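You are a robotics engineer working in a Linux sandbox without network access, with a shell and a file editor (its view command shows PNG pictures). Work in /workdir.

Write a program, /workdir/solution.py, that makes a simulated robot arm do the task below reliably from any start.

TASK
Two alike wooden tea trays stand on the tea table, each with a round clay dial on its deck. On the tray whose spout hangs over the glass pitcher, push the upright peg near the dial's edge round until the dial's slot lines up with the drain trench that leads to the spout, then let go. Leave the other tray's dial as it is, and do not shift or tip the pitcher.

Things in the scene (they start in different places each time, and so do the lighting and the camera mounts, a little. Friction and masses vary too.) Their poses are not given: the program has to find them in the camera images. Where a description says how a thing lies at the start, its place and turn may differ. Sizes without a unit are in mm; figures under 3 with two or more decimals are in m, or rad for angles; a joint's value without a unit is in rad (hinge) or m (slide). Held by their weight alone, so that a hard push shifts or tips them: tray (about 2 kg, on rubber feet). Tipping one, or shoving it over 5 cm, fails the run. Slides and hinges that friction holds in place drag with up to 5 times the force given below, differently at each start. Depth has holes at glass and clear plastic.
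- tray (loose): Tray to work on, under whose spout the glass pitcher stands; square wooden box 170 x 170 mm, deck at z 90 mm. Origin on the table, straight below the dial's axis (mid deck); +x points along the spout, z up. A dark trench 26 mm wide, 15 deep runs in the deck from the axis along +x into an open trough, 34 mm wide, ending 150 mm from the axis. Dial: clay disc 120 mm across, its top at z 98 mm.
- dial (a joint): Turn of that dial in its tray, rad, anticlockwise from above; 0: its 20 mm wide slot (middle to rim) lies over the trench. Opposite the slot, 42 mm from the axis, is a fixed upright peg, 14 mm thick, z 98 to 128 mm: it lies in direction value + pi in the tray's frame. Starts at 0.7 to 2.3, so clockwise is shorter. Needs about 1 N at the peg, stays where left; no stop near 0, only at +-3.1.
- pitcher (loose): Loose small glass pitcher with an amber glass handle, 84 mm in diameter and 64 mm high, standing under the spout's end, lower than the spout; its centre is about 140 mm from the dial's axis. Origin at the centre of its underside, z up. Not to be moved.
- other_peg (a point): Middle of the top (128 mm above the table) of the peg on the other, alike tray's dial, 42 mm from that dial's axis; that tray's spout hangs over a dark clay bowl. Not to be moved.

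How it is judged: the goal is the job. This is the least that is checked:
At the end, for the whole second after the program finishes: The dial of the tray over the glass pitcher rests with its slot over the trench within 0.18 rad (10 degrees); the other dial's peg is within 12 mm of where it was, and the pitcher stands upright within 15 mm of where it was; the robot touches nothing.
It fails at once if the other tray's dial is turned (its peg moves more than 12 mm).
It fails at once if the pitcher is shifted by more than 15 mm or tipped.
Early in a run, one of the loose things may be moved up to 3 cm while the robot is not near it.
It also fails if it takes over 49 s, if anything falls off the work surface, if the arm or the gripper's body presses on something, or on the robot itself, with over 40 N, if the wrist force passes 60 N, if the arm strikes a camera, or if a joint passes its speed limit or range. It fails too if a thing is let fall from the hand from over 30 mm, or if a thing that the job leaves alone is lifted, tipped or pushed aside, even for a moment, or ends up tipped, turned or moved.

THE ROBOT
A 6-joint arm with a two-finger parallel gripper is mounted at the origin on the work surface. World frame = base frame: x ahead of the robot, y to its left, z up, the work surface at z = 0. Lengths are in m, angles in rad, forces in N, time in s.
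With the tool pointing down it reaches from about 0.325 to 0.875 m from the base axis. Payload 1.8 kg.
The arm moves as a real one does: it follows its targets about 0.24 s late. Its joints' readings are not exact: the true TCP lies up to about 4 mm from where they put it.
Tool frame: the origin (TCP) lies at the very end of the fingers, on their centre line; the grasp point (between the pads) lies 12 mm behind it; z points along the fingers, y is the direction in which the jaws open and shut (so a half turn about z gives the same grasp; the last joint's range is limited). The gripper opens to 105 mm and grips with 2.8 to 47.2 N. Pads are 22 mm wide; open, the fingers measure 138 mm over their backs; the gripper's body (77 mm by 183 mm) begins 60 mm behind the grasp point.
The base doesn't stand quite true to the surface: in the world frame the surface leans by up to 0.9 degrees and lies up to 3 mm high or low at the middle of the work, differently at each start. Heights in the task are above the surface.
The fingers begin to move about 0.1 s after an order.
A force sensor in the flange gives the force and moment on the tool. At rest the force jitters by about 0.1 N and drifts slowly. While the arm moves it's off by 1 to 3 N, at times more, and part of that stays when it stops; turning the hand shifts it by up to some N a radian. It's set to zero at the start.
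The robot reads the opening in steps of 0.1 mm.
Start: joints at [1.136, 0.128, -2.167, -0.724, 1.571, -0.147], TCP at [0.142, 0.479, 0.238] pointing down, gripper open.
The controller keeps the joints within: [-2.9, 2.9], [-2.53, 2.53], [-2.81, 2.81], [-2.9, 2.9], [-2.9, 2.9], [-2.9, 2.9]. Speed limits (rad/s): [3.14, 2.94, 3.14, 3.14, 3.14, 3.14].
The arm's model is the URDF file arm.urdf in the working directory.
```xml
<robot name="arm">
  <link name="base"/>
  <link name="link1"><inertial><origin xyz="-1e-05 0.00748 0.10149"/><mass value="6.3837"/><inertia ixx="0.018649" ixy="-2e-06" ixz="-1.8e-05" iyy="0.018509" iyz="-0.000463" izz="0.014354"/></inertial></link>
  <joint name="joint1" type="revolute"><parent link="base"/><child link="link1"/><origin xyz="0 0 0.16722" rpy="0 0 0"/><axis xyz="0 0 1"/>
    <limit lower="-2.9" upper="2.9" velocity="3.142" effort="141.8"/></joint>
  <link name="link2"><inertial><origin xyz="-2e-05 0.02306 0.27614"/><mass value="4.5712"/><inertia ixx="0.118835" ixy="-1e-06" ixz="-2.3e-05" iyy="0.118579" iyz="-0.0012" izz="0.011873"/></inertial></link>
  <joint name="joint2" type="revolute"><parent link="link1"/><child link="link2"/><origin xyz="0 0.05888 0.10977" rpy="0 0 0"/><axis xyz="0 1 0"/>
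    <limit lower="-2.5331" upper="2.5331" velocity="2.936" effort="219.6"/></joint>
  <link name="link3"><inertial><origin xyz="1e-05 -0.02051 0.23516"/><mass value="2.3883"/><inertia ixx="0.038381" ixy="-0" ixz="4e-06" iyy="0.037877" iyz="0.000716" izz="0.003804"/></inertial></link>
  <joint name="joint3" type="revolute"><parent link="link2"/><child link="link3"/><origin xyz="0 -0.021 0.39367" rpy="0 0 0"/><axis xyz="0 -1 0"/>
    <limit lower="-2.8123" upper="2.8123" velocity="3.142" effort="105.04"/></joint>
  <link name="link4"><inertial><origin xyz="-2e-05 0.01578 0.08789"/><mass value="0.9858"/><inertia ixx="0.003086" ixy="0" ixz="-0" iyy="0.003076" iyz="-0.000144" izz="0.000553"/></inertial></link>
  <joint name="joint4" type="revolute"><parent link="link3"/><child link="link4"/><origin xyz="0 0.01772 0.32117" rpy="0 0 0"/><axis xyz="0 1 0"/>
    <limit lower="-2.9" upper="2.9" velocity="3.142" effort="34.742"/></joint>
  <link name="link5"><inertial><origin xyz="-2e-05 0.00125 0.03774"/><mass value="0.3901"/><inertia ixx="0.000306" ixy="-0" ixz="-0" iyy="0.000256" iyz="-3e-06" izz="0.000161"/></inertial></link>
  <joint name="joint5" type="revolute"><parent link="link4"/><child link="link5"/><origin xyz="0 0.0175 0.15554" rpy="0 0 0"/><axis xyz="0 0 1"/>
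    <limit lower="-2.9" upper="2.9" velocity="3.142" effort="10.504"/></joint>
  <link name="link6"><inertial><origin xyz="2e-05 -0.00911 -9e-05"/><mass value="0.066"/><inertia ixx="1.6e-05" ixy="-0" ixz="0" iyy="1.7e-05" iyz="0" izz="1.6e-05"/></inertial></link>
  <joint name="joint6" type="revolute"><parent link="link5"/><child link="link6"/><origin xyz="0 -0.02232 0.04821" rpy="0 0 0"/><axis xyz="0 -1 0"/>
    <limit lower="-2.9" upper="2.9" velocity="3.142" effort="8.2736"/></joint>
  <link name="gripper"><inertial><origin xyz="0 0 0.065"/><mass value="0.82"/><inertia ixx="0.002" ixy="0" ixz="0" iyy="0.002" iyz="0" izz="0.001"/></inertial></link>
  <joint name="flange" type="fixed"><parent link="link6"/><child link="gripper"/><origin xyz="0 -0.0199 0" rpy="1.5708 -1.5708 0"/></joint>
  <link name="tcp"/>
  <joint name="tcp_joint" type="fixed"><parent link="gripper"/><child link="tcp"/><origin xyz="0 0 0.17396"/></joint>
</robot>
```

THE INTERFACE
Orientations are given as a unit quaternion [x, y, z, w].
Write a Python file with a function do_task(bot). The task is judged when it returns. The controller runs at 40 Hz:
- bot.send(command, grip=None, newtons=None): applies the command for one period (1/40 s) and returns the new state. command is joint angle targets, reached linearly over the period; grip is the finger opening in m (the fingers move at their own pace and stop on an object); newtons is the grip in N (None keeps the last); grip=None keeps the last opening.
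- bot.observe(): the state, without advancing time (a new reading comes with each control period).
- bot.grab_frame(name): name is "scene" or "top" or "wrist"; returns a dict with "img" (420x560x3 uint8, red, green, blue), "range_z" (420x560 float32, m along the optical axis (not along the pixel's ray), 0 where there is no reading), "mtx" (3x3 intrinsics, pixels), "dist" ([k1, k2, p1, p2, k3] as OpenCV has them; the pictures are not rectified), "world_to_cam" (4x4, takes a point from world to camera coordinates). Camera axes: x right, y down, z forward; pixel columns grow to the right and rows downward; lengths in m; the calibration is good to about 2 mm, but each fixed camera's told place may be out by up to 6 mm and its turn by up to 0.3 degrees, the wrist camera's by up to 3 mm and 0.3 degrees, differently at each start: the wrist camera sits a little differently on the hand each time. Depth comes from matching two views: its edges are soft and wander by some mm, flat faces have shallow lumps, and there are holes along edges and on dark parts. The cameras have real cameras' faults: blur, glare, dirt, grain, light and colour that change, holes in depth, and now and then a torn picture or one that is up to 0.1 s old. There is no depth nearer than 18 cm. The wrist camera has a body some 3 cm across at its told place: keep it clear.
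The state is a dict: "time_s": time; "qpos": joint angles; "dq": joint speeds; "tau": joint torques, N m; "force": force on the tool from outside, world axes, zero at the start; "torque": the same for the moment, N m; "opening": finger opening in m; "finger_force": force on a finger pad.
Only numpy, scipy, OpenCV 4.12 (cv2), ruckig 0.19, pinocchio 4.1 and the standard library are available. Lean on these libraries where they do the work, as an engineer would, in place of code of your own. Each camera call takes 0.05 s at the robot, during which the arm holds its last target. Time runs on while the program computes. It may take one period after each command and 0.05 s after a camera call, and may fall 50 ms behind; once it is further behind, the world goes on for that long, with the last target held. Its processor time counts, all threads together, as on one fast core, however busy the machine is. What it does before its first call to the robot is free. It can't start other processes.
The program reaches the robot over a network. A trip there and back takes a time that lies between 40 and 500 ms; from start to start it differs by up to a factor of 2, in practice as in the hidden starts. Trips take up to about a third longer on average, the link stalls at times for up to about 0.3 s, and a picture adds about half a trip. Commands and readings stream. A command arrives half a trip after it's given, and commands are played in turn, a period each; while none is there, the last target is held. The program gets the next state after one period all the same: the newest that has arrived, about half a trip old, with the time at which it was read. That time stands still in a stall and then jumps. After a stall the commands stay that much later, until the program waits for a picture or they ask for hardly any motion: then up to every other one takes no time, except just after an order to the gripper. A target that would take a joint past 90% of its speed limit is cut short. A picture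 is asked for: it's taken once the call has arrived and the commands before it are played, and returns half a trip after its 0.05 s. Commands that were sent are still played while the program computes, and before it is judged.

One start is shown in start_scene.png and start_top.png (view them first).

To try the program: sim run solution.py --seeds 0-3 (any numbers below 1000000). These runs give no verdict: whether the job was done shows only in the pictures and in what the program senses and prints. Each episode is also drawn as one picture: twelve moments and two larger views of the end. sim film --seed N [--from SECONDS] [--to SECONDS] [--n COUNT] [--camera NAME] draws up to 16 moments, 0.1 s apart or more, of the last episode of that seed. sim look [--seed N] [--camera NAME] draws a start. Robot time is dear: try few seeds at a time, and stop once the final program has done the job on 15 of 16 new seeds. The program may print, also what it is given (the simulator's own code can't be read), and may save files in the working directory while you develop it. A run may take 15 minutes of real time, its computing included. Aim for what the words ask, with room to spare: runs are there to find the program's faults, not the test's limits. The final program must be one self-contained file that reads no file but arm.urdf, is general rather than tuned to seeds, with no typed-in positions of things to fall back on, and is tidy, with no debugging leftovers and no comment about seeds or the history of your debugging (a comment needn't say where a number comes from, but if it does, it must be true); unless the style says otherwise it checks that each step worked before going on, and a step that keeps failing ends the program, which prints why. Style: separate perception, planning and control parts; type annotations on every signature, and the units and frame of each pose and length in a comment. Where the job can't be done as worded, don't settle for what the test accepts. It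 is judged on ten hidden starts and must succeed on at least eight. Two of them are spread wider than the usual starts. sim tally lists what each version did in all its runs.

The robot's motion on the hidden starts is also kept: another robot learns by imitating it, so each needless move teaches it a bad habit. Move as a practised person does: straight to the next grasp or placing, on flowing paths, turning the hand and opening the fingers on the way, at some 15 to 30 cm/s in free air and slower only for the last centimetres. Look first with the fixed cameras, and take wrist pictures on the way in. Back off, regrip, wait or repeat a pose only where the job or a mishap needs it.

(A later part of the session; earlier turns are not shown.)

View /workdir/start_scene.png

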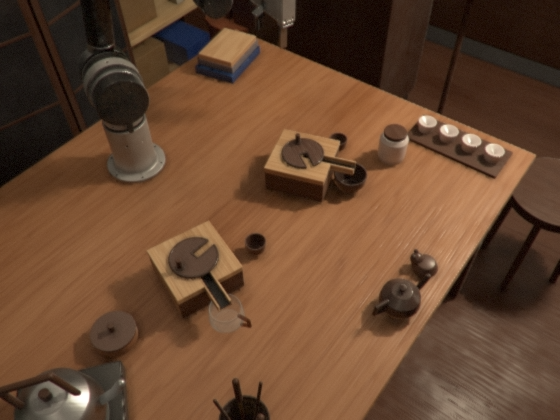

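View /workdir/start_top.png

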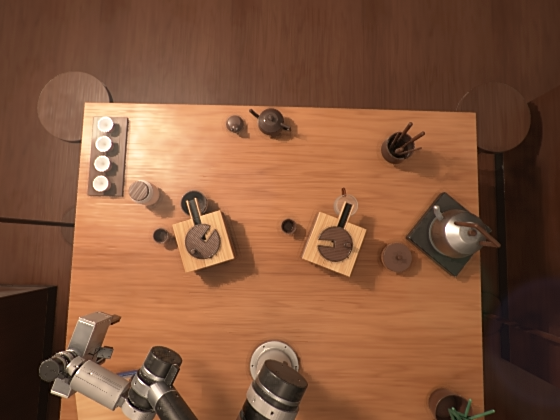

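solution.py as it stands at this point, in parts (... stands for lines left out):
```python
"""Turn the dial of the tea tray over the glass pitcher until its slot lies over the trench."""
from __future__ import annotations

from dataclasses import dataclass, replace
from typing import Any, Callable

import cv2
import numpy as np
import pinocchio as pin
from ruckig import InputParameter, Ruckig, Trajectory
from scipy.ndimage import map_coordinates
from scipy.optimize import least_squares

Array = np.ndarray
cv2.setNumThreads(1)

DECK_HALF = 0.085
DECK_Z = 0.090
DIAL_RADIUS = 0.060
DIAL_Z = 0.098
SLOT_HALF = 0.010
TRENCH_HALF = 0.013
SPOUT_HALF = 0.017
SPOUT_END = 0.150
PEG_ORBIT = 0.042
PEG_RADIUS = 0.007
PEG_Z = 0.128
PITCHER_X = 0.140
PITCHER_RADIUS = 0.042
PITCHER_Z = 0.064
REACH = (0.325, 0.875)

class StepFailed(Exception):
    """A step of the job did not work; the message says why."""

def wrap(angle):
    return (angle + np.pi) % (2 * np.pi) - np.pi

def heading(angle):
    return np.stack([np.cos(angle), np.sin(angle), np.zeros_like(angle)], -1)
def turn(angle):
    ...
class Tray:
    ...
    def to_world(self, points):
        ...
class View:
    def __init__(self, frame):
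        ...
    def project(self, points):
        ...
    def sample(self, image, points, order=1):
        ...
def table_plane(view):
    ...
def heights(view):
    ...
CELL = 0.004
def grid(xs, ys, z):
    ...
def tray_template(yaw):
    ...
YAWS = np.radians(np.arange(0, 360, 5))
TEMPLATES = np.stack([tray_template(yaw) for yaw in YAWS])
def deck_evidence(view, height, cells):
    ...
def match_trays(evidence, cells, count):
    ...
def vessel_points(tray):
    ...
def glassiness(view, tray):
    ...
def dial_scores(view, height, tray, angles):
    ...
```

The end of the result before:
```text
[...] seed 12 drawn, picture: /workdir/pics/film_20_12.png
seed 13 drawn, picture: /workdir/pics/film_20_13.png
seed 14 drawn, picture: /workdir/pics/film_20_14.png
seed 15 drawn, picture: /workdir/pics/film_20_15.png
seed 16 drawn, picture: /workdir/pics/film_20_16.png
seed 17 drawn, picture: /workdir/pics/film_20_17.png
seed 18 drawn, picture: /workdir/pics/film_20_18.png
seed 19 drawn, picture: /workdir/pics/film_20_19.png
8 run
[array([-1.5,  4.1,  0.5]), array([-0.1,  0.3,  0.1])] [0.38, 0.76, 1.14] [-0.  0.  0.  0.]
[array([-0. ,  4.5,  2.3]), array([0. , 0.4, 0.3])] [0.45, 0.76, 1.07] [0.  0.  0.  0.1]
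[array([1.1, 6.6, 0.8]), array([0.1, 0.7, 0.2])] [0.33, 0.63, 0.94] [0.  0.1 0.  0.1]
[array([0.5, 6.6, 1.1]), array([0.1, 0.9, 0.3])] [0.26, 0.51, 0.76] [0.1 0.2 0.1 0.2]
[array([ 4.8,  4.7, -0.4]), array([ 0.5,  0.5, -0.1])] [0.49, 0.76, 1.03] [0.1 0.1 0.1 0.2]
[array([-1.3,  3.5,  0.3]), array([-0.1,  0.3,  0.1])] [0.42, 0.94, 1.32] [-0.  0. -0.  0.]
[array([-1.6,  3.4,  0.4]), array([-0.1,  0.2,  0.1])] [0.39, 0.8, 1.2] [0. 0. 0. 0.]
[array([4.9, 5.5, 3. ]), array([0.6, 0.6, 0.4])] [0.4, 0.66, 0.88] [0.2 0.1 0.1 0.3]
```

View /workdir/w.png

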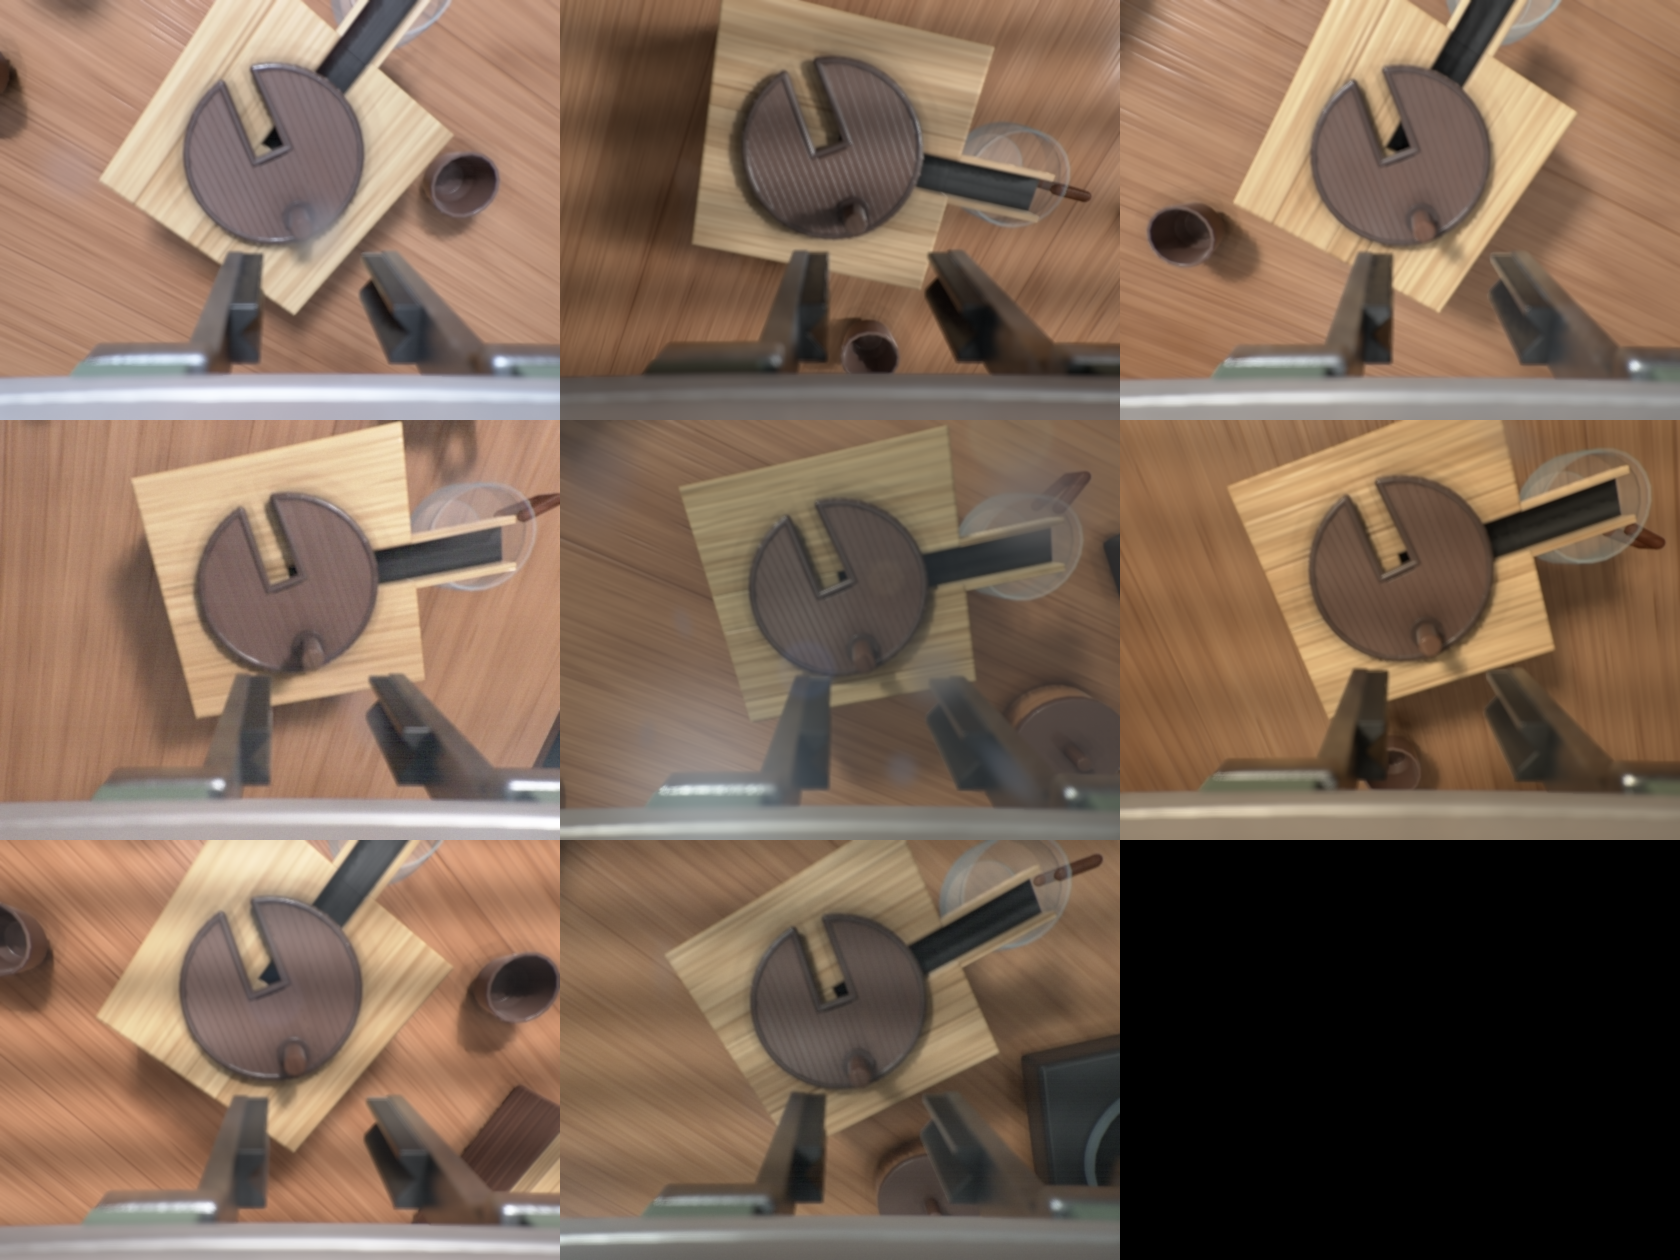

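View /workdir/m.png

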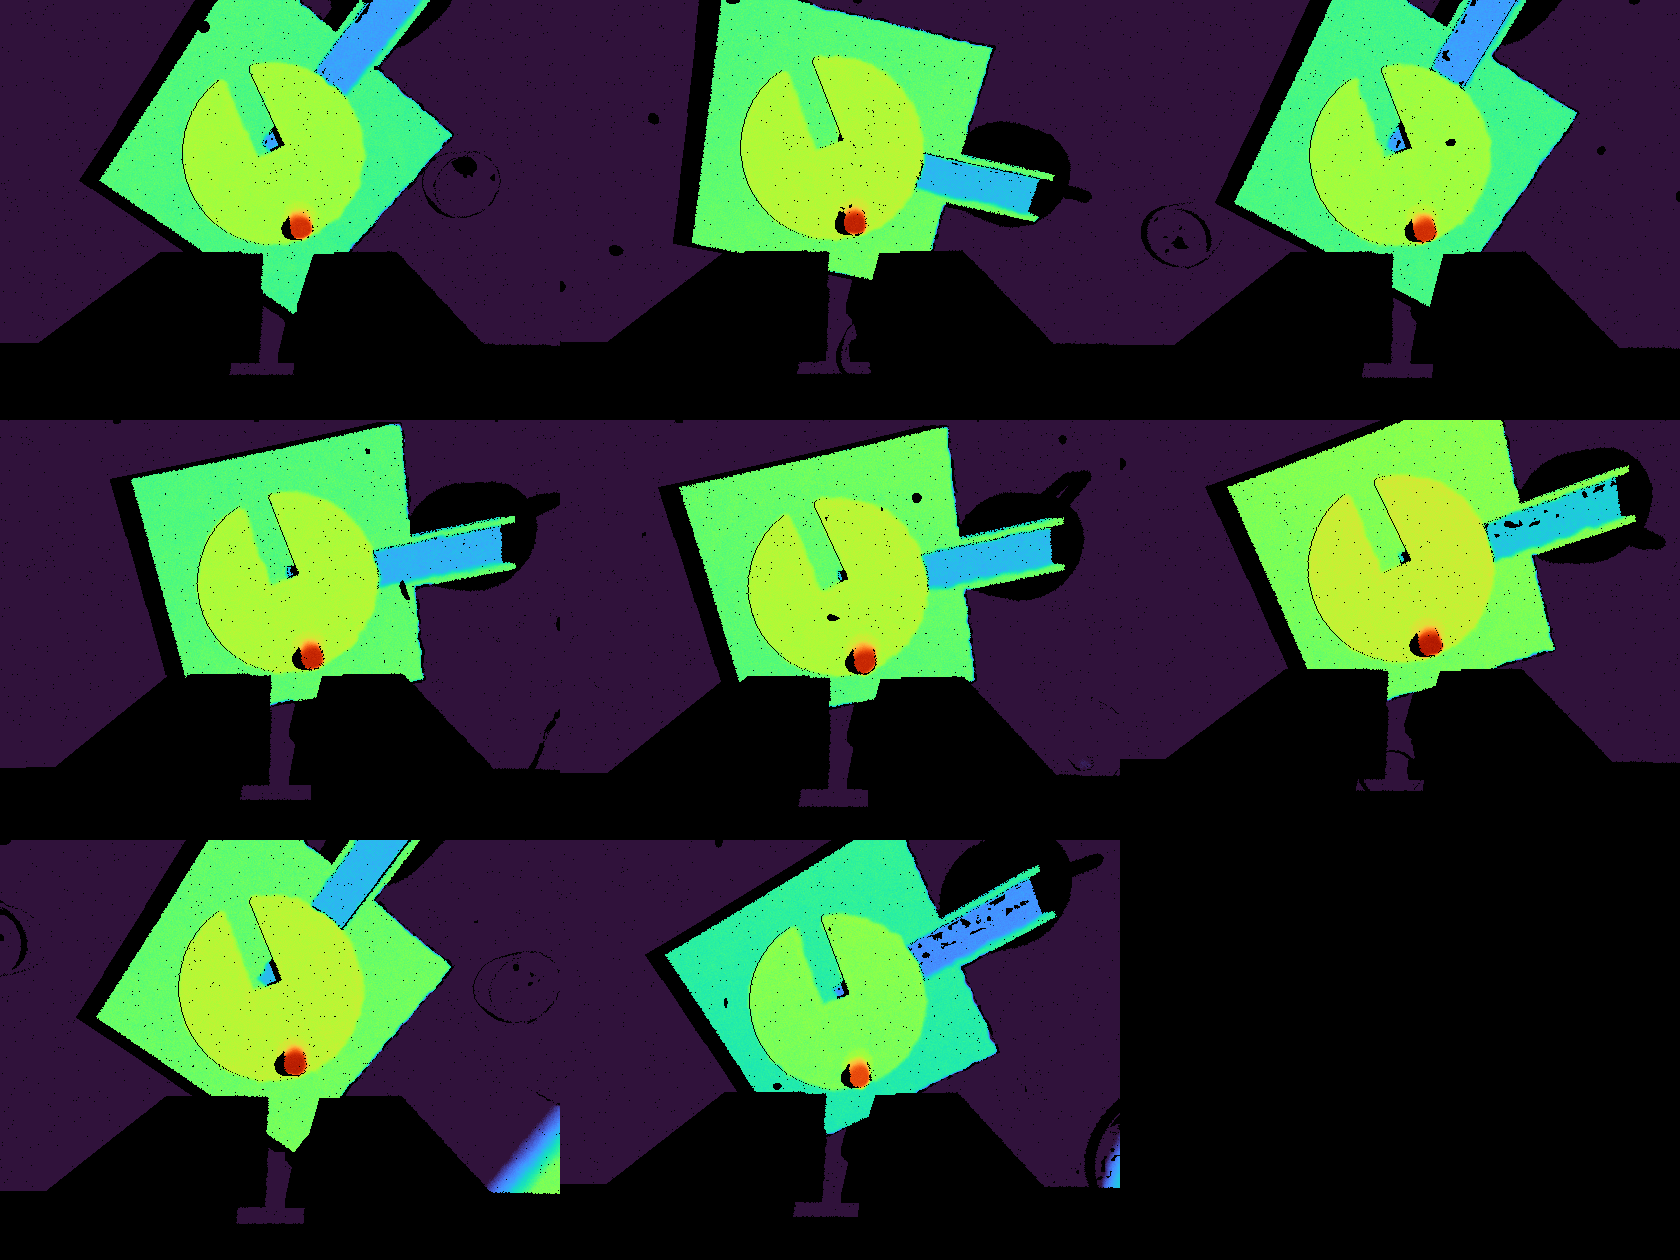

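```bash
cd /workdir; cat > solution.py <<'E'
"""Turn the dial of the tea tray over the glass pitcher until its slot lies over the trench.

The fixed cameras find both trays and tell the pitcher from the bowl. The hand flies to a pose
above the dial, where the wrist camera measures it closely. The open fingers then go down on
either side of the peg, one pad pushes it round, and the hand rises and checks the result.

Lengths are in m, angles in rad, times in s, forces in N. Frames:
  world: the robot's base frame, z up.
  tray:  origin on the table below the dial's axis, +x along the spout, z up.
  dial:  the tray frame turned by the dial's value, so that +x runs along the slot.
A hand pose is [x, y, z, yaw] of the TCP in the world frame with the fingers pointing down;
yaw is the heading of the tool's x axis (the wrist camera's side) and is not wrapped.
"""
from __future__ import annotations

from dataclasses import dataclass, replace
from typing import Any, Callable, Protocol, TypeVar

import cv2
import numpy as np
import pinocchio as pin
from numpy.lib.stride_tricks import sliding_window_view
from ruckig import InputParameter, Ruckig, Trajectory
from scipy.ndimage import map_coordinates
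from scipy.optimize import least_squares
from scipy.special import expit

Array = np.ndarray
Record = dict[str, Any]
Result = TypeVar("Result")

# The things' sizes, m; heights are above the table.
DECK_HALF = 0.085
DECK_Z = 0.090
TRENCH_HALF = 0.013
TRENCH_DEPTH = 0.015
SPOUT_HALF = 0.017
SPOUT_END = 0.150  # from the dial's axis
DIAL_RADIUS = 0.060
DIAL_Z = 0.098
SLOT_HALF = 0.010
PEG_ORBIT = 0.042  # from the dial's axis
PEG_RADIUS = 0.007
PEG_Z = 0.128
PITCHER_X = 0.140  # its centre, tray frame
PITCHER_RADIUS = 0.042
PITCHER_Z = 0.064

PERIOD = 1 / 40  # s
REACH = 0.875  # m from the base axis


class Robot(Protocol):
    def send(self, command: Array, grip: float | None = None, newtons: float | None = None) -> Record: ...

    def observe(self) -> Record: ...

    def grab_frame(self, name: str) -> Record: ...


class StepFailed(Exception):
    """A step of the job did not work; the message says why."""


def wrap(angle: float) -> float:
    """The same angle within +-pi."""
    return (angle + np.pi) % (2 * np.pi) - np.pi


def heading(angle: Array | float) -> Array:
    """Level unit vectors (..., 3) at these angles from +x."""
    return np.stack([np.cos(angle), np.sin(angle), np.zeros_like(angle)], axis=-1)


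def turn(angle: float) -> Array:
    """Rotation matrix about z."""
    return pin.rpy.rpyToMatrix(0.0, 0.0, float(angle))


@dataclass(frozen=True)
class Tray:
    origin: Array  # m, world frame
    yaw: float  # rad, heading of the spout in the world frame
    dial: float = 0.0  # rad, anticlockwise from the trench to the slot

    def to_world(self, points: Array) -> Array:
        """Points (..., 3), m, from the tray frame to the world frame."""
        return points @ turn(self.yaw).T + self.origin

    def from_world(self, points: Array) -> Array:
        """Points (..., 3), m, from the world frame to the tray frame."""
        return (points - self.origin) @ turn(self.yaw)


# ---------------------------------------------------------------------------- perception

CELL = 0.004  # m, grid of the search for trays
TEMPLATE_HALF = 42  # cells
SEARCH_YAWS = np.radians(np.arange(-180, 180, 4))
MIN_TRAY_MATCH = 0.55  # of 1
MIN_GLASS_LEAD = 0.2  # share of depth holes by which the pitcher must exceed the bowl
MAX_SHIFT = 0.05  # m that a tray may lie from where it was last seen
MIN_AGREEMENT = 0.8  # share of a section's outline that must bear out the fitted model


def grid(xs: Array, ys: Array, z: float) -> Array:
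    """Level grid of points (len(xs), len(ys), 3), m."""
    x, y = np.meshgrid(xs, ys, indexing="ij")
    return np.dstack([x, y, np.full_like(x, z)])


def square_grid(half: float, step: float, z: float = 0.0) -> Array:
    """Level grid of points, m, centred on the z axis."""
    count = round(half / step)
    ticks = np.arange(-count, count + 1) * step
    return grid(ticks, ticks, z)


class View:
    """One camera frame, read along the rays through world points (m)."""

    def __init__(self, frame: Record) -> None:
        self.matrix = np.asarray(frame["mtx"], float)
        self.distortion = np.asarray(frame["dist"], float)
        self.world_to_cam = np.asarray(frame["world_to_cam"], float)
        self.eye = np.linalg.inv(self.world_to_cam)[:3, 3]  # m, world frame
        self.grey = cv2.cvtColor(frame["img"], cv2.COLOR_RGB2GRAY).astype(np.float32)
        self.depth = np.where(frame["range_z"] > 0, frame["range_z"], np.nan)
        self.table = self._fit_table()  # world z of the table = table @ [x, y, 1]

    def _sample(self, image: Array, points: Array, order: int) -> tuple[Array, Array]:
        """The image's values at the points (NaN outside it), and the points' own depths, m."""
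        local = points @ self.world_to_cam[:3, :3].T + self.world_to_cam[:3, 3]
        x, y = local[..., 0] / local[..., 2], local[..., 1] / local[..., 2]
        k1, k2, p1, p2, k3 = self.distortion
        r2 = np.minimum(x * x + y * y, 1.5)  # the lens model folds back far outside the image
        radial = 1 + r2 * (k1 + r2 * (k2 + r2 * k3))
        column = self.matrix[0, 0] * (x * radial + 2 * p1 * x * y + p2 * (r2 + 2 * x * x)) + self.matrix[0, 2]
        row = self.matrix[1, 1] * (y * radial + 2 * p2 * x * y + p1 * (r2 + 2 * y * y)) + self.matrix[1, 2]
        return map_coordinates(image, [row, column], order=order, cval=np.nan), local[..., 2]

    def _fit_table(self) -> Array:
        seen = self.surface(square_grid(REACH, 0.015)).reshape(-1, 3)
        seen = seen[(np.abs(seen[:, 2]) < 0.04) & (seen[:, 0] > 0)]
        if len(seen) < 50:
            raise StepFailed("a camera does not show the table")
        design = np.c_[seen[:, :2], np.ones(len(seen))]
        plane = np.array([0.0, 0.0, np.median(seen[:, 2])])
        for band in (0.02, 0.01, 0.005):
            near = np.abs(design @ plane - seen[:, 2]) < band
            plane = np.linalg.lstsq(design[near], seen[near, 2], rcond=None)[0]
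        return plane

    def brightness(self, points: Array) -> Array:
        return self._sample(self.grey, points, order=1)[0]

    def surface(self, points: Array) -> Array:
        """What the rays through the points hit: m, world frame, NaN where there is no depth."""
        measured, own = self._sample(self.depth, points, order=0)
        return self.eye + (points - self.eye) * (measured / own)[..., None]

    def table_z(self, points: Array) -> Array:
        """World z, m, of the table below the points."""
        return points[..., :2] @ self.table[:2] + self.table[2]

    def height(self, points: Array) -> Array:
        """Height above the table, m, of what the rays through the points hit."""
        seen = self.surface(points)
        return seen[..., 2] - self.table_z(seen)


# Signed distances (m, negative inside) from points in the tray frame to level sections of a tray.

def strip_distance(points: Array, end: float, half_width: float) -> Array:
    """A strip that runs from the origin along +x."""
    return np.maximum(np.abs(points[..., 0] - end / 2) - end / 2, np.abs(points[..., 1]) - half_width)


def outline_distance(points: Array) -> Array:
    box = np.abs(points[..., :2]).max(axis=-1) - DECK_HALF
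    return np.minimum(box, strip_distance(points, SPOUT_END, SPOUT_HALF))


def deck_distance(points: Array, dial: float) -> Array:
    """The deck less the trench where the dial, whatever its turn, does not cover it."""
    trench = np.maximum(np.abs(points[..., 1]) - TRENCH_HALF, DIAL_RADIUS - points[..., 0])
    return np.maximum(outline_distance(points), -trench)


def disc_distance(points: Array, dial: float) -> Array:
    slot = strip_distance(points @ turn(dial), 2 * DIAL_RADIUS, SLOT_HALF)
    return np.maximum(np.hypot(points[..., 0], points[..., 1]) - DIAL_RADIUS, -slot)


def peg_distance(points: Array, dial: float) -> Array:
    return np.linalg.norm((points + PEG_ORBIT * heading(dial))[..., :2], axis=-1) - PEG_RADIUS


def tray_template(yaw: float) -> Array:
    """Weights over cells: positive on a tray with this yaw, negative in a band around it."""
    distance = outline_distance(square_grid(TEMPLATE_HALF * CELL, CELL) @ turn(yaw))
    weight = np.clip(-distance / CELL, -1, 1) * (distance < 0.025)
    return (weight / np.abs(weight).sum()).astype(np.float32)


TEMPLATES = np.stack([tray_template(yaw) for yaw in SEARCH_YAWS])


def find_trays(views: list[View]) -> list[Tray]:
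    """The two best matches of a tray's outline with what stands at deck height."""
    cells = grid(np.arange(0.15, REACH, CELL), np.arange(-0.7, 0.7, CELL), DECK_Z)
    floor, ceiling = DECK_Z - 2 * TRENCH_DEPTH, PEG_Z + 0.012
    heights = np.stack([view.height(cells) for view in views])
    votes = 1.0 * ((heights >= floor) & (heights < ceiling)) - 1.0 * (heights < floor)
    evidence = (votes.sum(axis=0) / np.maximum(np.abs(votes).sum(axis=0), 1)).astype(np.float32)
    any_yaw = cv2.filter2D(evidence, -1, TEMPLATES.mean(axis=0), borderType=cv2.BORDER_CONSTANT)
    slack = 4  # cells
    windows = sliding_window_view(np.pad(evidence, TEMPLATE_HALF + slack), TEMPLATES.shape[1:])
    matches = []
    for _ in range(4):
        i, j = np.unravel_index(any_yaw.argmax(), any_yaw.shape)
        any_yaw[np.linalg.norm(cells - cells[i, j], axis=-1) < 2 * DECK_HALF] = -1
        nearby = windows[i:i + 2 * slack + 1, j:j + 2 * slack + 1]
        scores = np.tensordot(nearby, TEMPLATES, axes=([2, 3], [1, 2]))
        di, dj, k = np.unravel_index(scores.argmax(), scores.shape)
        origin = cells[i, j] + [(di - slack) * CELL, (dj - slack) * CELL, -DECK_Z]
        matches.append((scores.max(), Tray(origin, SEARCH_YAWS[k])))
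    matches.sort(key=lambda match: -match[0])
    if matches[1][0] < MIN_TRAY_MATCH:
        raise StepFailed("the fixed cameras do not show two trays")
    return [tray for _, tray in matches[:2]]


def glass_share(views: list[View], tray: Tray) -> float:
    """Share of depth holes in the most glass-like pitcher-sized disc near the spout's end."""
    disc = square_grid(PITCHER_RADIUS, CELL).reshape(-1, 3)
    disc = disc[np.linalg.norm(disc, axis=1) < PITCHER_RADIUS]
    centres = square_grid(0.03, 0.01, 0.75 * PITCHER_Z).reshape(-1, 1, 3) + [PITCHER_X, 0, 0]
    points = centres + disc
    exposed = outline_distance(points) > 0
    holes = np.mean([np.isnan(view.height(tray.to_world(points))) for view in views], axis=0)
    return float(((holes * exposed).sum(axis=1) / exposed.sum(axis=1)).max())


def rough_dial(views: list[View], tray: Tray) -> float:
    """The dial's value, rad, from the bright deck in its slot and the height of its peg."""
    slot = np.linspace(0.3, 0.85, 10)[:, None, None] * DIAL_RADIUS * heading(SEARCH_YAWS) + [0, 0, DIAL_Z]
    peg = -PEG_ORBIT * heading(SEARCH_YAWS) + square_grid(CELL, CELL, PEG_Z - 0.008).reshape(-1, 1, 3)
    score = np.zeros(len(SEARCH_YAWS))
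    for view in views:
        for cue in (np.nan_to_num(view.brightness(tray.to_world(slot))).mean(axis=0),
                    np.nan_to_num(view.height(tray.to_world(peg)), nan=DIAL_Z).mean(axis=0)):
            score += (cue - cue.mean()) / (cue.std() + 1e-9)
    return float(SEARCH_YAWS[score.argmax()])


def find_pitcher_tray(views: list[View]) -> Tray:
    """The tray over the glass pitcher, roughly, from the fixed cameras."""
    trays = find_trays(views)
    shares = [glass_share(views, tray) for tray in trays]
    if abs(shares[0] - shares[1]) < MIN_GLASS_LEAD:
        raise StepFailed("the pitcher cannot be told from the bowl")
    tray = trays[int(np.argmax(shares))]
    return replace(tray, dial=rough_dial(views, tray))


@dataclass(frozen=True)
class Section:
    """A level cut through the scene, and the shape that a tray has in that cut."""

    points: Array  # (n, 3), m, world frame
    solid: Array  # (n,), whether the camera saw something at or above the cut
    shape: Callable[[Array, float], Array]

    def distance(self, tray: Tray) -> Array:
        return self.shape(tray.from_world(self.points), tray.dial)

    def misfit(self, tray: Tray, softness: float) -> Array:
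        """Model less measurement at each point, with the model's edge blurred by softness, m."""
        return expit(-self.distance(tray) / softness) - self.solid

    def near_edge(self, tray: Tray, band: float) -> Section:
        """The part within band, m, of the model's edge."""
        near = np.abs(self.distance(tray)) < band
        return Section(self.points[near], self.solid[near], self.shape)


def cut(view: View, cells: Array, level: float, shape: Callable[[Array, float], Array]) -> Section:
    """The section at level, m above the table, over the cells (m, world frame)."""
    points = cells.reshape(-1, 3).copy()
    points[:, 2] = view.table_z(points) + level
    height = view.height(points)
    known = np.isfinite(height)
    return Section(points[known], height[known] >= level, shape)


def locate_dial(view: View, guess: Tray) -> tuple[Array, float]:
    """The tray's origin (m, world frame) to about 2 mm, and the wrist depth's height error, m."""
    step = 0.002
    cells = square_grid(DIAL_RADIUS + MAX_SHIFT + 0.01, step, DIAL_Z) + guess.origin
    height = view.height(cells)
    errors = np.arange(-0.005, 0.005, 0.0005)
    support = [sum(np.count_nonzero(np.abs(height - level - error) < 0.0015) for level in (DECK_Z, DIAL_Z))
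               for error in errors]
    error = errors[np.argmax(support)]
    raised = np.nan_to_num(np.sign(height - error - (DECK_Z + DIAL_Z) / 2))
    radius = np.linalg.norm(square_grid(DIAL_RADIUS + 0.01, step), axis=-1)
    disc = np.sign(DIAL_RADIUS - radius) * (radius < DIAL_RADIUS + 0.01)
    match = cv2.filter2D(raised, -1, disc, borderType=cv2.BORDER_CONSTANT)
    centre = cells[np.unravel_index(match.argmax(), match.shape)]
    return np.array([centre[0], centre[1], view.table_z(centre) + error]), float(error)


def fit_sections(sections: list[Section], start: Tray, softness: float) -> Tray:
    """Least-squares place, yaw and dial value near start; softness in m."""
    edges = [section.near_edge(start, 4 * softness) for section in sections]

    def moved(step: Array) -> Tray:
        return Tray(start.origin + [step[0], step[1], 0], start.yaw + step[2], wrap(start.dial + step[3]))

    def residuals(step: Array) -> Array:
        return np.concatenate([edge.misfit(moved(step), softness) for edge in edges])

    return moved(least_squares(residuals, np.zeros(4), x_scale=[1, 1, 15, 25], ftol=1e-4, max_nfev=12).x)


def measure_tray(view: View, guess: Tray) -> Tray:
    """The tray and its dial, closely, from the wrist camera's depth."""
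    origin, error = locate_dial(view, guess)
    dial_cells = square_grid(DIAL_RADIUS + 0.01, 0.0012) + origin
    deck = cut(view, square_grid(SPOUT_END, 0.002) + origin, DECK_Z - TRENCH_DEPTH / 2 + error, deck_distance)
    disc = cut(view, dial_cells, (DECK_Z + DIAL_Z) / 2 + error, disc_distance)
    peg = cut(view, dial_cells, PEG_Z - 0.005 + error, peg_distance)

    tray = replace(guess, origin=origin)
    peg_top = tray.from_world(peg.points[peg.solid])
    peg_top = peg_top[np.abs(np.hypot(peg_top[:, 0], peg_top[:, 1]) - PEG_ORBIT) < 2 * PEG_RADIUS]
    if len(peg_top) < 15:
        raise StepFailed("the wrist camera does not show the peg")
    peg_x, peg_y, _ = np.median(peg_top, axis=0)
    tray = replace(tray, dial=float(np.arctan2(-peg_y, -peg_x)))

    for softness in (0.004, 0.0015, 0.0007):
        tray = fit_sections([deck, disc, peg], tray, softness)
    for section in (deck, disc, peg):
        misfit = section.near_edge(tray, 0.005).misfit(tray, 0.0007)
        if len(misfit) < 30 or np.mean(np.abs(misfit) < 0.5) < MIN_AGREEMENT:
            raise StepFailed("what the wrist camera shows does not fit a tray")
    return tray


# ------------------------------------------------------------------------------ planning

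OPENING = 0.044  # m between the pads while the peg is between them
PAD_GAP = OPENING / 2 - PEG_RADIUS  # m from a centred peg to each pad
PUSH_Z = DIAL_Z + 0.012  # m above the table, fingertips while pushing
CLEAR_Z = PEG_Z + 0.020  # m above the table, fingertips safely over the peg
LOOK_Z = 0.190  # m above the table, fingertips while the wrist camera looks
INNER_RADIUS = 0.34  # m from the base axis that a flight keeps outside
YAW_RANGE = 2.5  # rad, hand's yaw from the tray's bearing that the last joint allows
EASY_SKEW = 0.35  # rad between the pad's normal and the peg's way, used to spare the wrist a turn
MAX_SKEW = 0.7  # rad, the same where the last joint's range demands it
FLIP_COST = 1.5  # rad of wrist turn worth spending to keep the camera over the dial


def ramp(distance: float, speed: float, acceleration: float) -> Array:
    """Progress from 0 to 1, a value each period, of a jerk-limited move (m or rad, and s)."""
    distance = max(abs(distance), 1e-4)
    move = InputParameter(1)
    move.current_position, move.target_position = [0.0], [distance]
    move.max_velocity, move.max_acceleration, move.max_jerk = [speed], [acceleration], [6 * acceleration]
    trajectory = Trajectory(1)
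    Ruckig(1).calculate(move, trajectory)
    times = np.linspace(0, trajectory.duration, int(np.ceil(trajectory.duration / PERIOD)) + 1)
    return np.array([trajectory.at_time(time)[0][0] for time in times]) / distance


def travel_ramp(length: float, rotation: float) -> Array:
    """Ramp for a free move over length, m, that turns the hand by rotation, rad."""
    return max(ramp(length, 0.30, 0.7), ramp(rotation, 1.6, 4.0), key=len)


def overlay(*moves: tuple[int, Array]) -> list[Array]:
    """Ramps, each given with the period it starts in, as columns on one timeline."""
    end = max(start + len(progress) for start, progress in moves)
    return [np.pad(progress, (start, end - start - len(progress)), mode="edge")[:, None]
            for start, progress in moves]


def hand_yaws(tray: Tray, current_yaw: float) -> tuple[float, float]:
    """Hand yaws (rad, world frame) at the start and end of the push, with a pad facing the peg's way."""
    bearing = np.arctan2(tray.origin[1], tray.origin[0])
    low, high = bearing - YAW_RANGE, bearing + YAW_RANGE
    options = []
    for half_turns in (0, -1, 1):
        square_end = bearing + wrap(tray.yaw - bearing) + half_turns * np.pi
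        square_start = square_end + tray.dial
        start = np.clip(np.clip(current_yaw, square_start - EASY_SKEW, square_start + EASY_SKEW), low, high)
        end = np.clip(square_end, low, high)
        if max(abs(start - square_start), abs(end - square_end)) <= MAX_SKEW:
            options.append((abs(start - current_yaw) + FLIP_COST * abs(half_turns), start, end))
    if not options:
        raise StepFailed("the wrist cannot follow the dial's turn")
    return min(options)[1:]


def look_pose(tray: Tray, yaw: float) -> Array:
    """Hand pose with this yaw that puts the wrist camera over the dial."""
    return np.append(tray.origin - PEG_ORBIT * heading(yaw) + [0, 0, LOOK_Z], yaw)


def plan_flight(start: Array, goal: Array) -> Array:
    """Hand poses, one each period, on a line bowed only as far as the arm's inner reach demands."""
    share = np.linspace(0, 1, 200)
    line = start + share[:, None] * (goal - start)
    radii = np.hypot(line[:, 0], line[:, 1])
    bearings = np.arctan2(line[:, 1], line[:, 0])
    arc = line.copy()
    arc[:, :2] = (np.interp(share, [0, 1], radii[[0, -1]])[:, None]
                  * heading(np.interp(share, [0, 1], bearings[[0, -1]]))[:, :2])
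    for bow in np.linspace(0, 1, 21):
        path = line + bow * (arc - line)
        if np.hypot(path[:, 0], path[:, 1]).min() >= INNER_RADIUS:
            break
    along = np.append(0, np.cumsum(np.linalg.norm(np.diff(path[:, :3], axis=0), axis=1)))
    progress = travel_ramp(along[-1], goal[3] - start[3])
    return np.column_stack([np.interp(progress * along[-1], along, column) for column in path.T])


def plan_push(start: Array, tray: Tray) -> Array:
    """Hand poses, one each period: in over the peg, down, and round until the dial is at zero."""
    first_yaw, last_yaw = hand_yaws(tray, start[3])
    entry = np.append(tray.to_world([0, 0, PUSH_Z] - PEG_ORBIT * heading(tray.dial)), first_yaw)
    offset = (start - entry) * [1, 1, 0, 1]
    drop = start[2] - entry[2]

    align = travel_ramp(np.linalg.norm(offset[:2]), offset[3])
    descend = ramp(drop, 0.16, 0.45)
    meet = ramp(PAD_GAP, 0.04, 0.25)
    sweep = ramp(tray.dial, 1.5, 3.0)
    descend_at = max(0, len(align) - int(np.searchsorted(descend, 1 - (CLEAR_Z - PUSH_Z) / drop)))
    meet_at = descend_at + int(np.searchsorted(descend, 0.92))
    aligned, lowered, met, swept = overlay(
        (0, align), (descend_at, descend), (meet_at, meet), (meet_at + len(meet) // 2, sweep))

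    slot = tray.yaw + tray.dial * (1 - swept[:, 0])  # rad, world frame
    yaw = first_yaw + (last_yaw - first_yaw) * swept[:, 0]
    peg_way = np.sign(tray.dial) * heading(slot + np.pi / 2)
    pad_normal = heading(yaw + np.pi / 2)
    pad_normal *= np.sign((pad_normal * peg_way).sum(axis=1, keepdims=True))
    position = (tray.origin - PEG_ORBIT * heading(slot) + PAD_GAP * met * pad_normal
                + [0, 0, PUSH_Z] + (1 - lowered) * [0, 0, drop])
    return np.column_stack([position, yaw]) + (1 - aligned) * offset


def plan_withdrawal(start: Array, tray: Tray, back_off: Array) -> Array:
    """Hand poses, one each period: off the peg by back_off (m, world frame) and up to look again."""
    goal = look_pose(tray, start[3])
    release_step = np.append(back_off, 0)
    rise_step = (goal - start) * [0, 0, 1, 0]
    cross_step = goal - start - release_step - rise_step
    release = ramp(np.linalg.norm(back_off), 0.06, 0.4)
    rise = ramp(rise_step[2], 0.2, 0.6)
    rise_at = len(release) // 4
    clear_at = rise_at + int(np.searchsorted(rise * rise_step[2], tray.origin[2] + CLEAR_Z - start[2]))
    released, risen, crossed = overlay(
        (0, release), (rise_at, rise), (clear_at, travel_ramp(np.linalg.norm(cross_step), 0.0)))
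    return start + released * release_step + risen * rise_step + crossed * cross_step


def release_direction(pose: Array, tray: Tray) -> Array:
    """Unit vector (world frame) that takes the pad off the peg at the end of this tray's push."""
    pad_normal = heading(pose[3] + np.pi / 2)
    return -pad_normal * np.sign(tray.dial * pad_normal @ heading(tray.yaw + np.pi / 2))


# ------------------------------------------------------------------------------- control

FINGER_FORCE = 30.0  # N with which the fingers keep their opening
FORCE_LIMIT = 15.0  # N, change in wrist force that stops a push
SETTLE_TIMEOUT = 2.5  # s


class Arm:
    """Streams hand poses to the robot as joint targets."""

    def __init__(self, bot: Robot) -> None:
        self.model = pin.buildModelFromUrdf("arm.urdf")
        self.data = self.model.createData()
        self.tcp = self.model.getFrameId("tcp")
        self.bot = bot
        self.state = bot.observe()
        self.target = np.array(self.state["qpos"])  # rad, joint targets last sent

    def _placement(self, joints: Array) -> pin.SE3:
        """The tool frame in the world frame."""
        pin.framesForwardKinematics(self.model, self.data, joints)
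        return self.data.oMf[self.tcp].copy()

    def _solve(self, pose: Array, joints: Array) -> Array:
        """Joint angles, rad, near the given ones for a hand pose."""
        goal = pin.SE3(turn(pose[3]) @ np.diag([1.0, -1.0, -1.0]), pose[:3])
        for _ in range(20):
            error = pin.log6(self._placement(joints).actInv(goal)).vector
            if np.abs(error).max() < 1e-5 and np.all(np.abs(joints) < self.model.upperPositionLimit):
                return joints
            joints = joints + np.linalg.solve(pin.computeFrameJacobian(self.model, self.data, joints, self.tcp), error)
        raise StepFailed(f"the hand pose {pose.round(3)} is out of reach")

    def _send(self, joints: Array) -> None:
        self.target = joints
        self.state = self.bot.send(joints, grip=OPENING, newtons=FINGER_FORCE)

    def pose(self) -> Array:
        """The hand pose last commanded; pointing down, only the first and last joints set its yaw."""
        return np.append(self._placement(self.target).translation, self.target[0] - self.target[5])

    def follow(self, poses: Array, force_limit: float = np.inf) -> bool:
        """Play hand poses, one each period; False if the force, N, rose past the limit and stopped it."""
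        path = [self.target]
        for pose in poses[1:]:
            path.append(self._solve(pose, path[-1]))
        rest_force = np.array(self.state["force"])
        for joints in path[1:]:
            self._send(joints)
            if np.linalg.norm(self.state["force"] - rest_force) > force_limit:
                self._send(np.array(self.state["qpos"]))
                return False
        return True

    def settle(self, tolerance: float) -> None:
        """Hold the target until the TCP is read within tolerance, m, of it."""
        goal = self._placement(self.target).translation
        for _ in range(round(SETTLE_TIMEOUT / PERIOD)):
            if np.linalg.norm(self._placement(np.array(self.state["qpos"])).translation - goal) < tolerance:
                return
            self._send(self.target)
        raise StepFailed("the arm does not reach its target")


# ------------------------------------------------------------------------------- the job

ALIGNED = 0.09  # rad, dial value that counts as lined up
LOOKS = 4
PUSHES = 3


def keep_looking(look: Callable[[], Result]) -> Result:
    """Repeat a look with new pictures until it works, at most LOOKS times."""
    for _ in range(LOOKS - 1):
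        try:
            return look()
        except StepFailed as failure:
            print(f"Looking again: {failure}.")
    return look()


def inspect(bot: Robot, arm: Arm, guess: Tray) -> Tray:
    """Measure the tray with the wrist camera once the hand has all but stopped."""
    arm.settle(0.006)
    return keep_looking(lambda: measure_tray(View(bot.grab_frame("wrist")), guess))


def push_dial(arm: Arm, tray: Tray) -> None:
    """Push the peg round to the dial's zero, let go, and rise to the looking height."""
    if arm.follow(plan_push(arm.pose(), tray), FORCE_LIMIT):
        arm.settle(0.002)
        back_off = PAD_GAP * release_direction(arm.pose(), tray)
    else:
        print("The push met too much force and was broken off.")
        back_off = np.zeros(3)
    arm.follow(plan_withdrawal(arm.pose(), tray, back_off))


def align_dial(bot: Robot) -> Tray:
    """Do the job and return the tray as last measured."""
    arm = Arm(bot)
    tray = keep_looking(lambda: find_pitcher_tray([View(bot.grab_frame(name)) for name in ("top", "scene")]))
    first_yaw, _ = hand_yaws(tray, arm.pose()[3])
    arm.follow(plan_flight(arm.pose(), look_pose(tray, first_yaw)))
    tray = inspect(bot, arm, tray)
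    for _ in range(PUSHES):
        push_dial(arm, tray)
        tray = inspect(bot, arm, tray)
        if abs(tray.dial) < ALIGNED:
            return tray
        print(f"The slot is still {tray.dial:+.3f} rad from the trench.")
    raise StepFailed(f"the slot is not over the trench after {PUSHES} pushes")


def do_task(bot: Robot) -> None:
    try:
        print(f"Done: the slot is {align_dial(bot).dial:+.3f} rad from the trench.")
    except StepFailed as failure:
        print(f"Stopped: {failure}.")
E
cat > t2.py <<'E'
import pickle,glob,time
from solution import *
import solution as S
def draw(f,tr):
    im=f['img'][...,::-1].copy(); T=f['world_to_cam']
    for z,sh in((DECK_Z,deck_distance),(DIAL_Z,disc_distance),(PEG_Z,peg_distance)):
        g=square_grid(.16,.0007,z).reshape(-1,3); g=g[np.abs(sh(g,tr.dial))<.0002]
        uv=cv2.projectPoints(tr.to_world(g),cv2.Rodrigues(T[:3,:3])[0],T[:3,3],f['mtx'],np.array(f['dist']))[0][:,0].round().astype(int)
        uv=uv[(uv>=0).all(1)&(uv[:,0]<560)&(uv[:,1]<420)]; im[uv[:,1],uv[:,0]]=(0,255,0)
    return im
def agree(v,tr):
    o,e=locate_dial(v,tr); c=square_grid(.15,.0012)+o
    return e,[round(float(np.mean(np.abs(cut(v,c,l+e,s).near_edge(tr,.005).misfit(tr,.0007))<.5)),2) for l,s in((.0825,deck_distance),(.094,disc_distance),(.123,peg_distance))]
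if __name__=='__main__':
  ims=[]
  for fn in sorted(glob.glob('data/[gh]*.pkl')):
    d=pickle.load(open(fn,'rb')); t=time.process_time()
    V=[View(d[n]) for n in('top','scene')]; tr=find_pitcher_tray(V); t=time.process_time()-t
    print('t%.2f'%t,tr.origin.round(3),round(tr.yaw,2),round(tr.dial,2),[round(glass_share(V,x),2) for x in find_trays(V)])
    for w in d.get('w',[]):
        t=time.process_time(); v=View(w); m=measure_tray(v,tr); t=time.process_time()-t
        print('     t%.2f'%t,m.origin.round(4),round(m.yaw,3),round(m.dial,3),agree(v,m))
    if 'w' in d: ims.append(draw(w,m))
  ims.append(ims[0]*0)
  cv2.imwrite('w.png',np.vstack([np.hstack(ims[i:i+3]) for i in (0,3,6)]))
E
OMP_NUM_THREADS=1 python3 t2.py
```

View /workdir/w.png

```text
t0.07 [0.358 0.236 0.   ] -0.07 1.61 [0.13, 0.89]
t0.07 [ 0.542 -0.208  0.   ] 0.42 0.98 [0.16, 0.79]
t0.06 [ 0.45  -0.196  0.   ] 0.14 1.47 [0.19, 0.85]
t0.07 [ 0.554 -0.232  0.   ] 0.0 1.75 [0.17, 0.84]
t0.08 [0.534 0.084 0.   ] -0.98 1.82 [0.24, 0.9]
t0.07 [ 0.566 -0.18   0.   ] 0.0 1.95 [0.86, 0.21]
t0.08 [0.522 0.18  0.   ] 0.14 1.61 [0.16, 0.79]
t0.07 [0.438 0.248 0.   ] -0.07 1.05 [0.24, 0.87]
t0.08 [ 0.626 -0.252  0.   ] 0.07 1.47 [0.18, 0.81]
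t0.08 [ 0.494 -0.2    0.   ] -0.07 1.82 [0.19, 0.88]
t0.08 [0.354 0.296 0.   ] -0.21 1.4 [0.26, 0.85]
t0.09 [0.57  0.212 0.   ] -0.63 1.88 [0.28, 0.84]
t0.09 [0.522 0.172 0.   ] -0.14 1.12 [0.17, 0.75]
Traceback (most recent call last):
  File "/workdir/t2.py", line 21, in <module>
    t=time.process_time(); v=View(w); m=measure_tray(v,tr); t=time.process_time()-t
                                        ~~~~~~~~~~~~^^^^^^
  File "/workdir/solution.py", line 348, in measure_tray
    raise StepFailed("what the wrist camera shows does not fit a tray")
solution.StepFailed: what the wrist camera shows does not fit a tray
```

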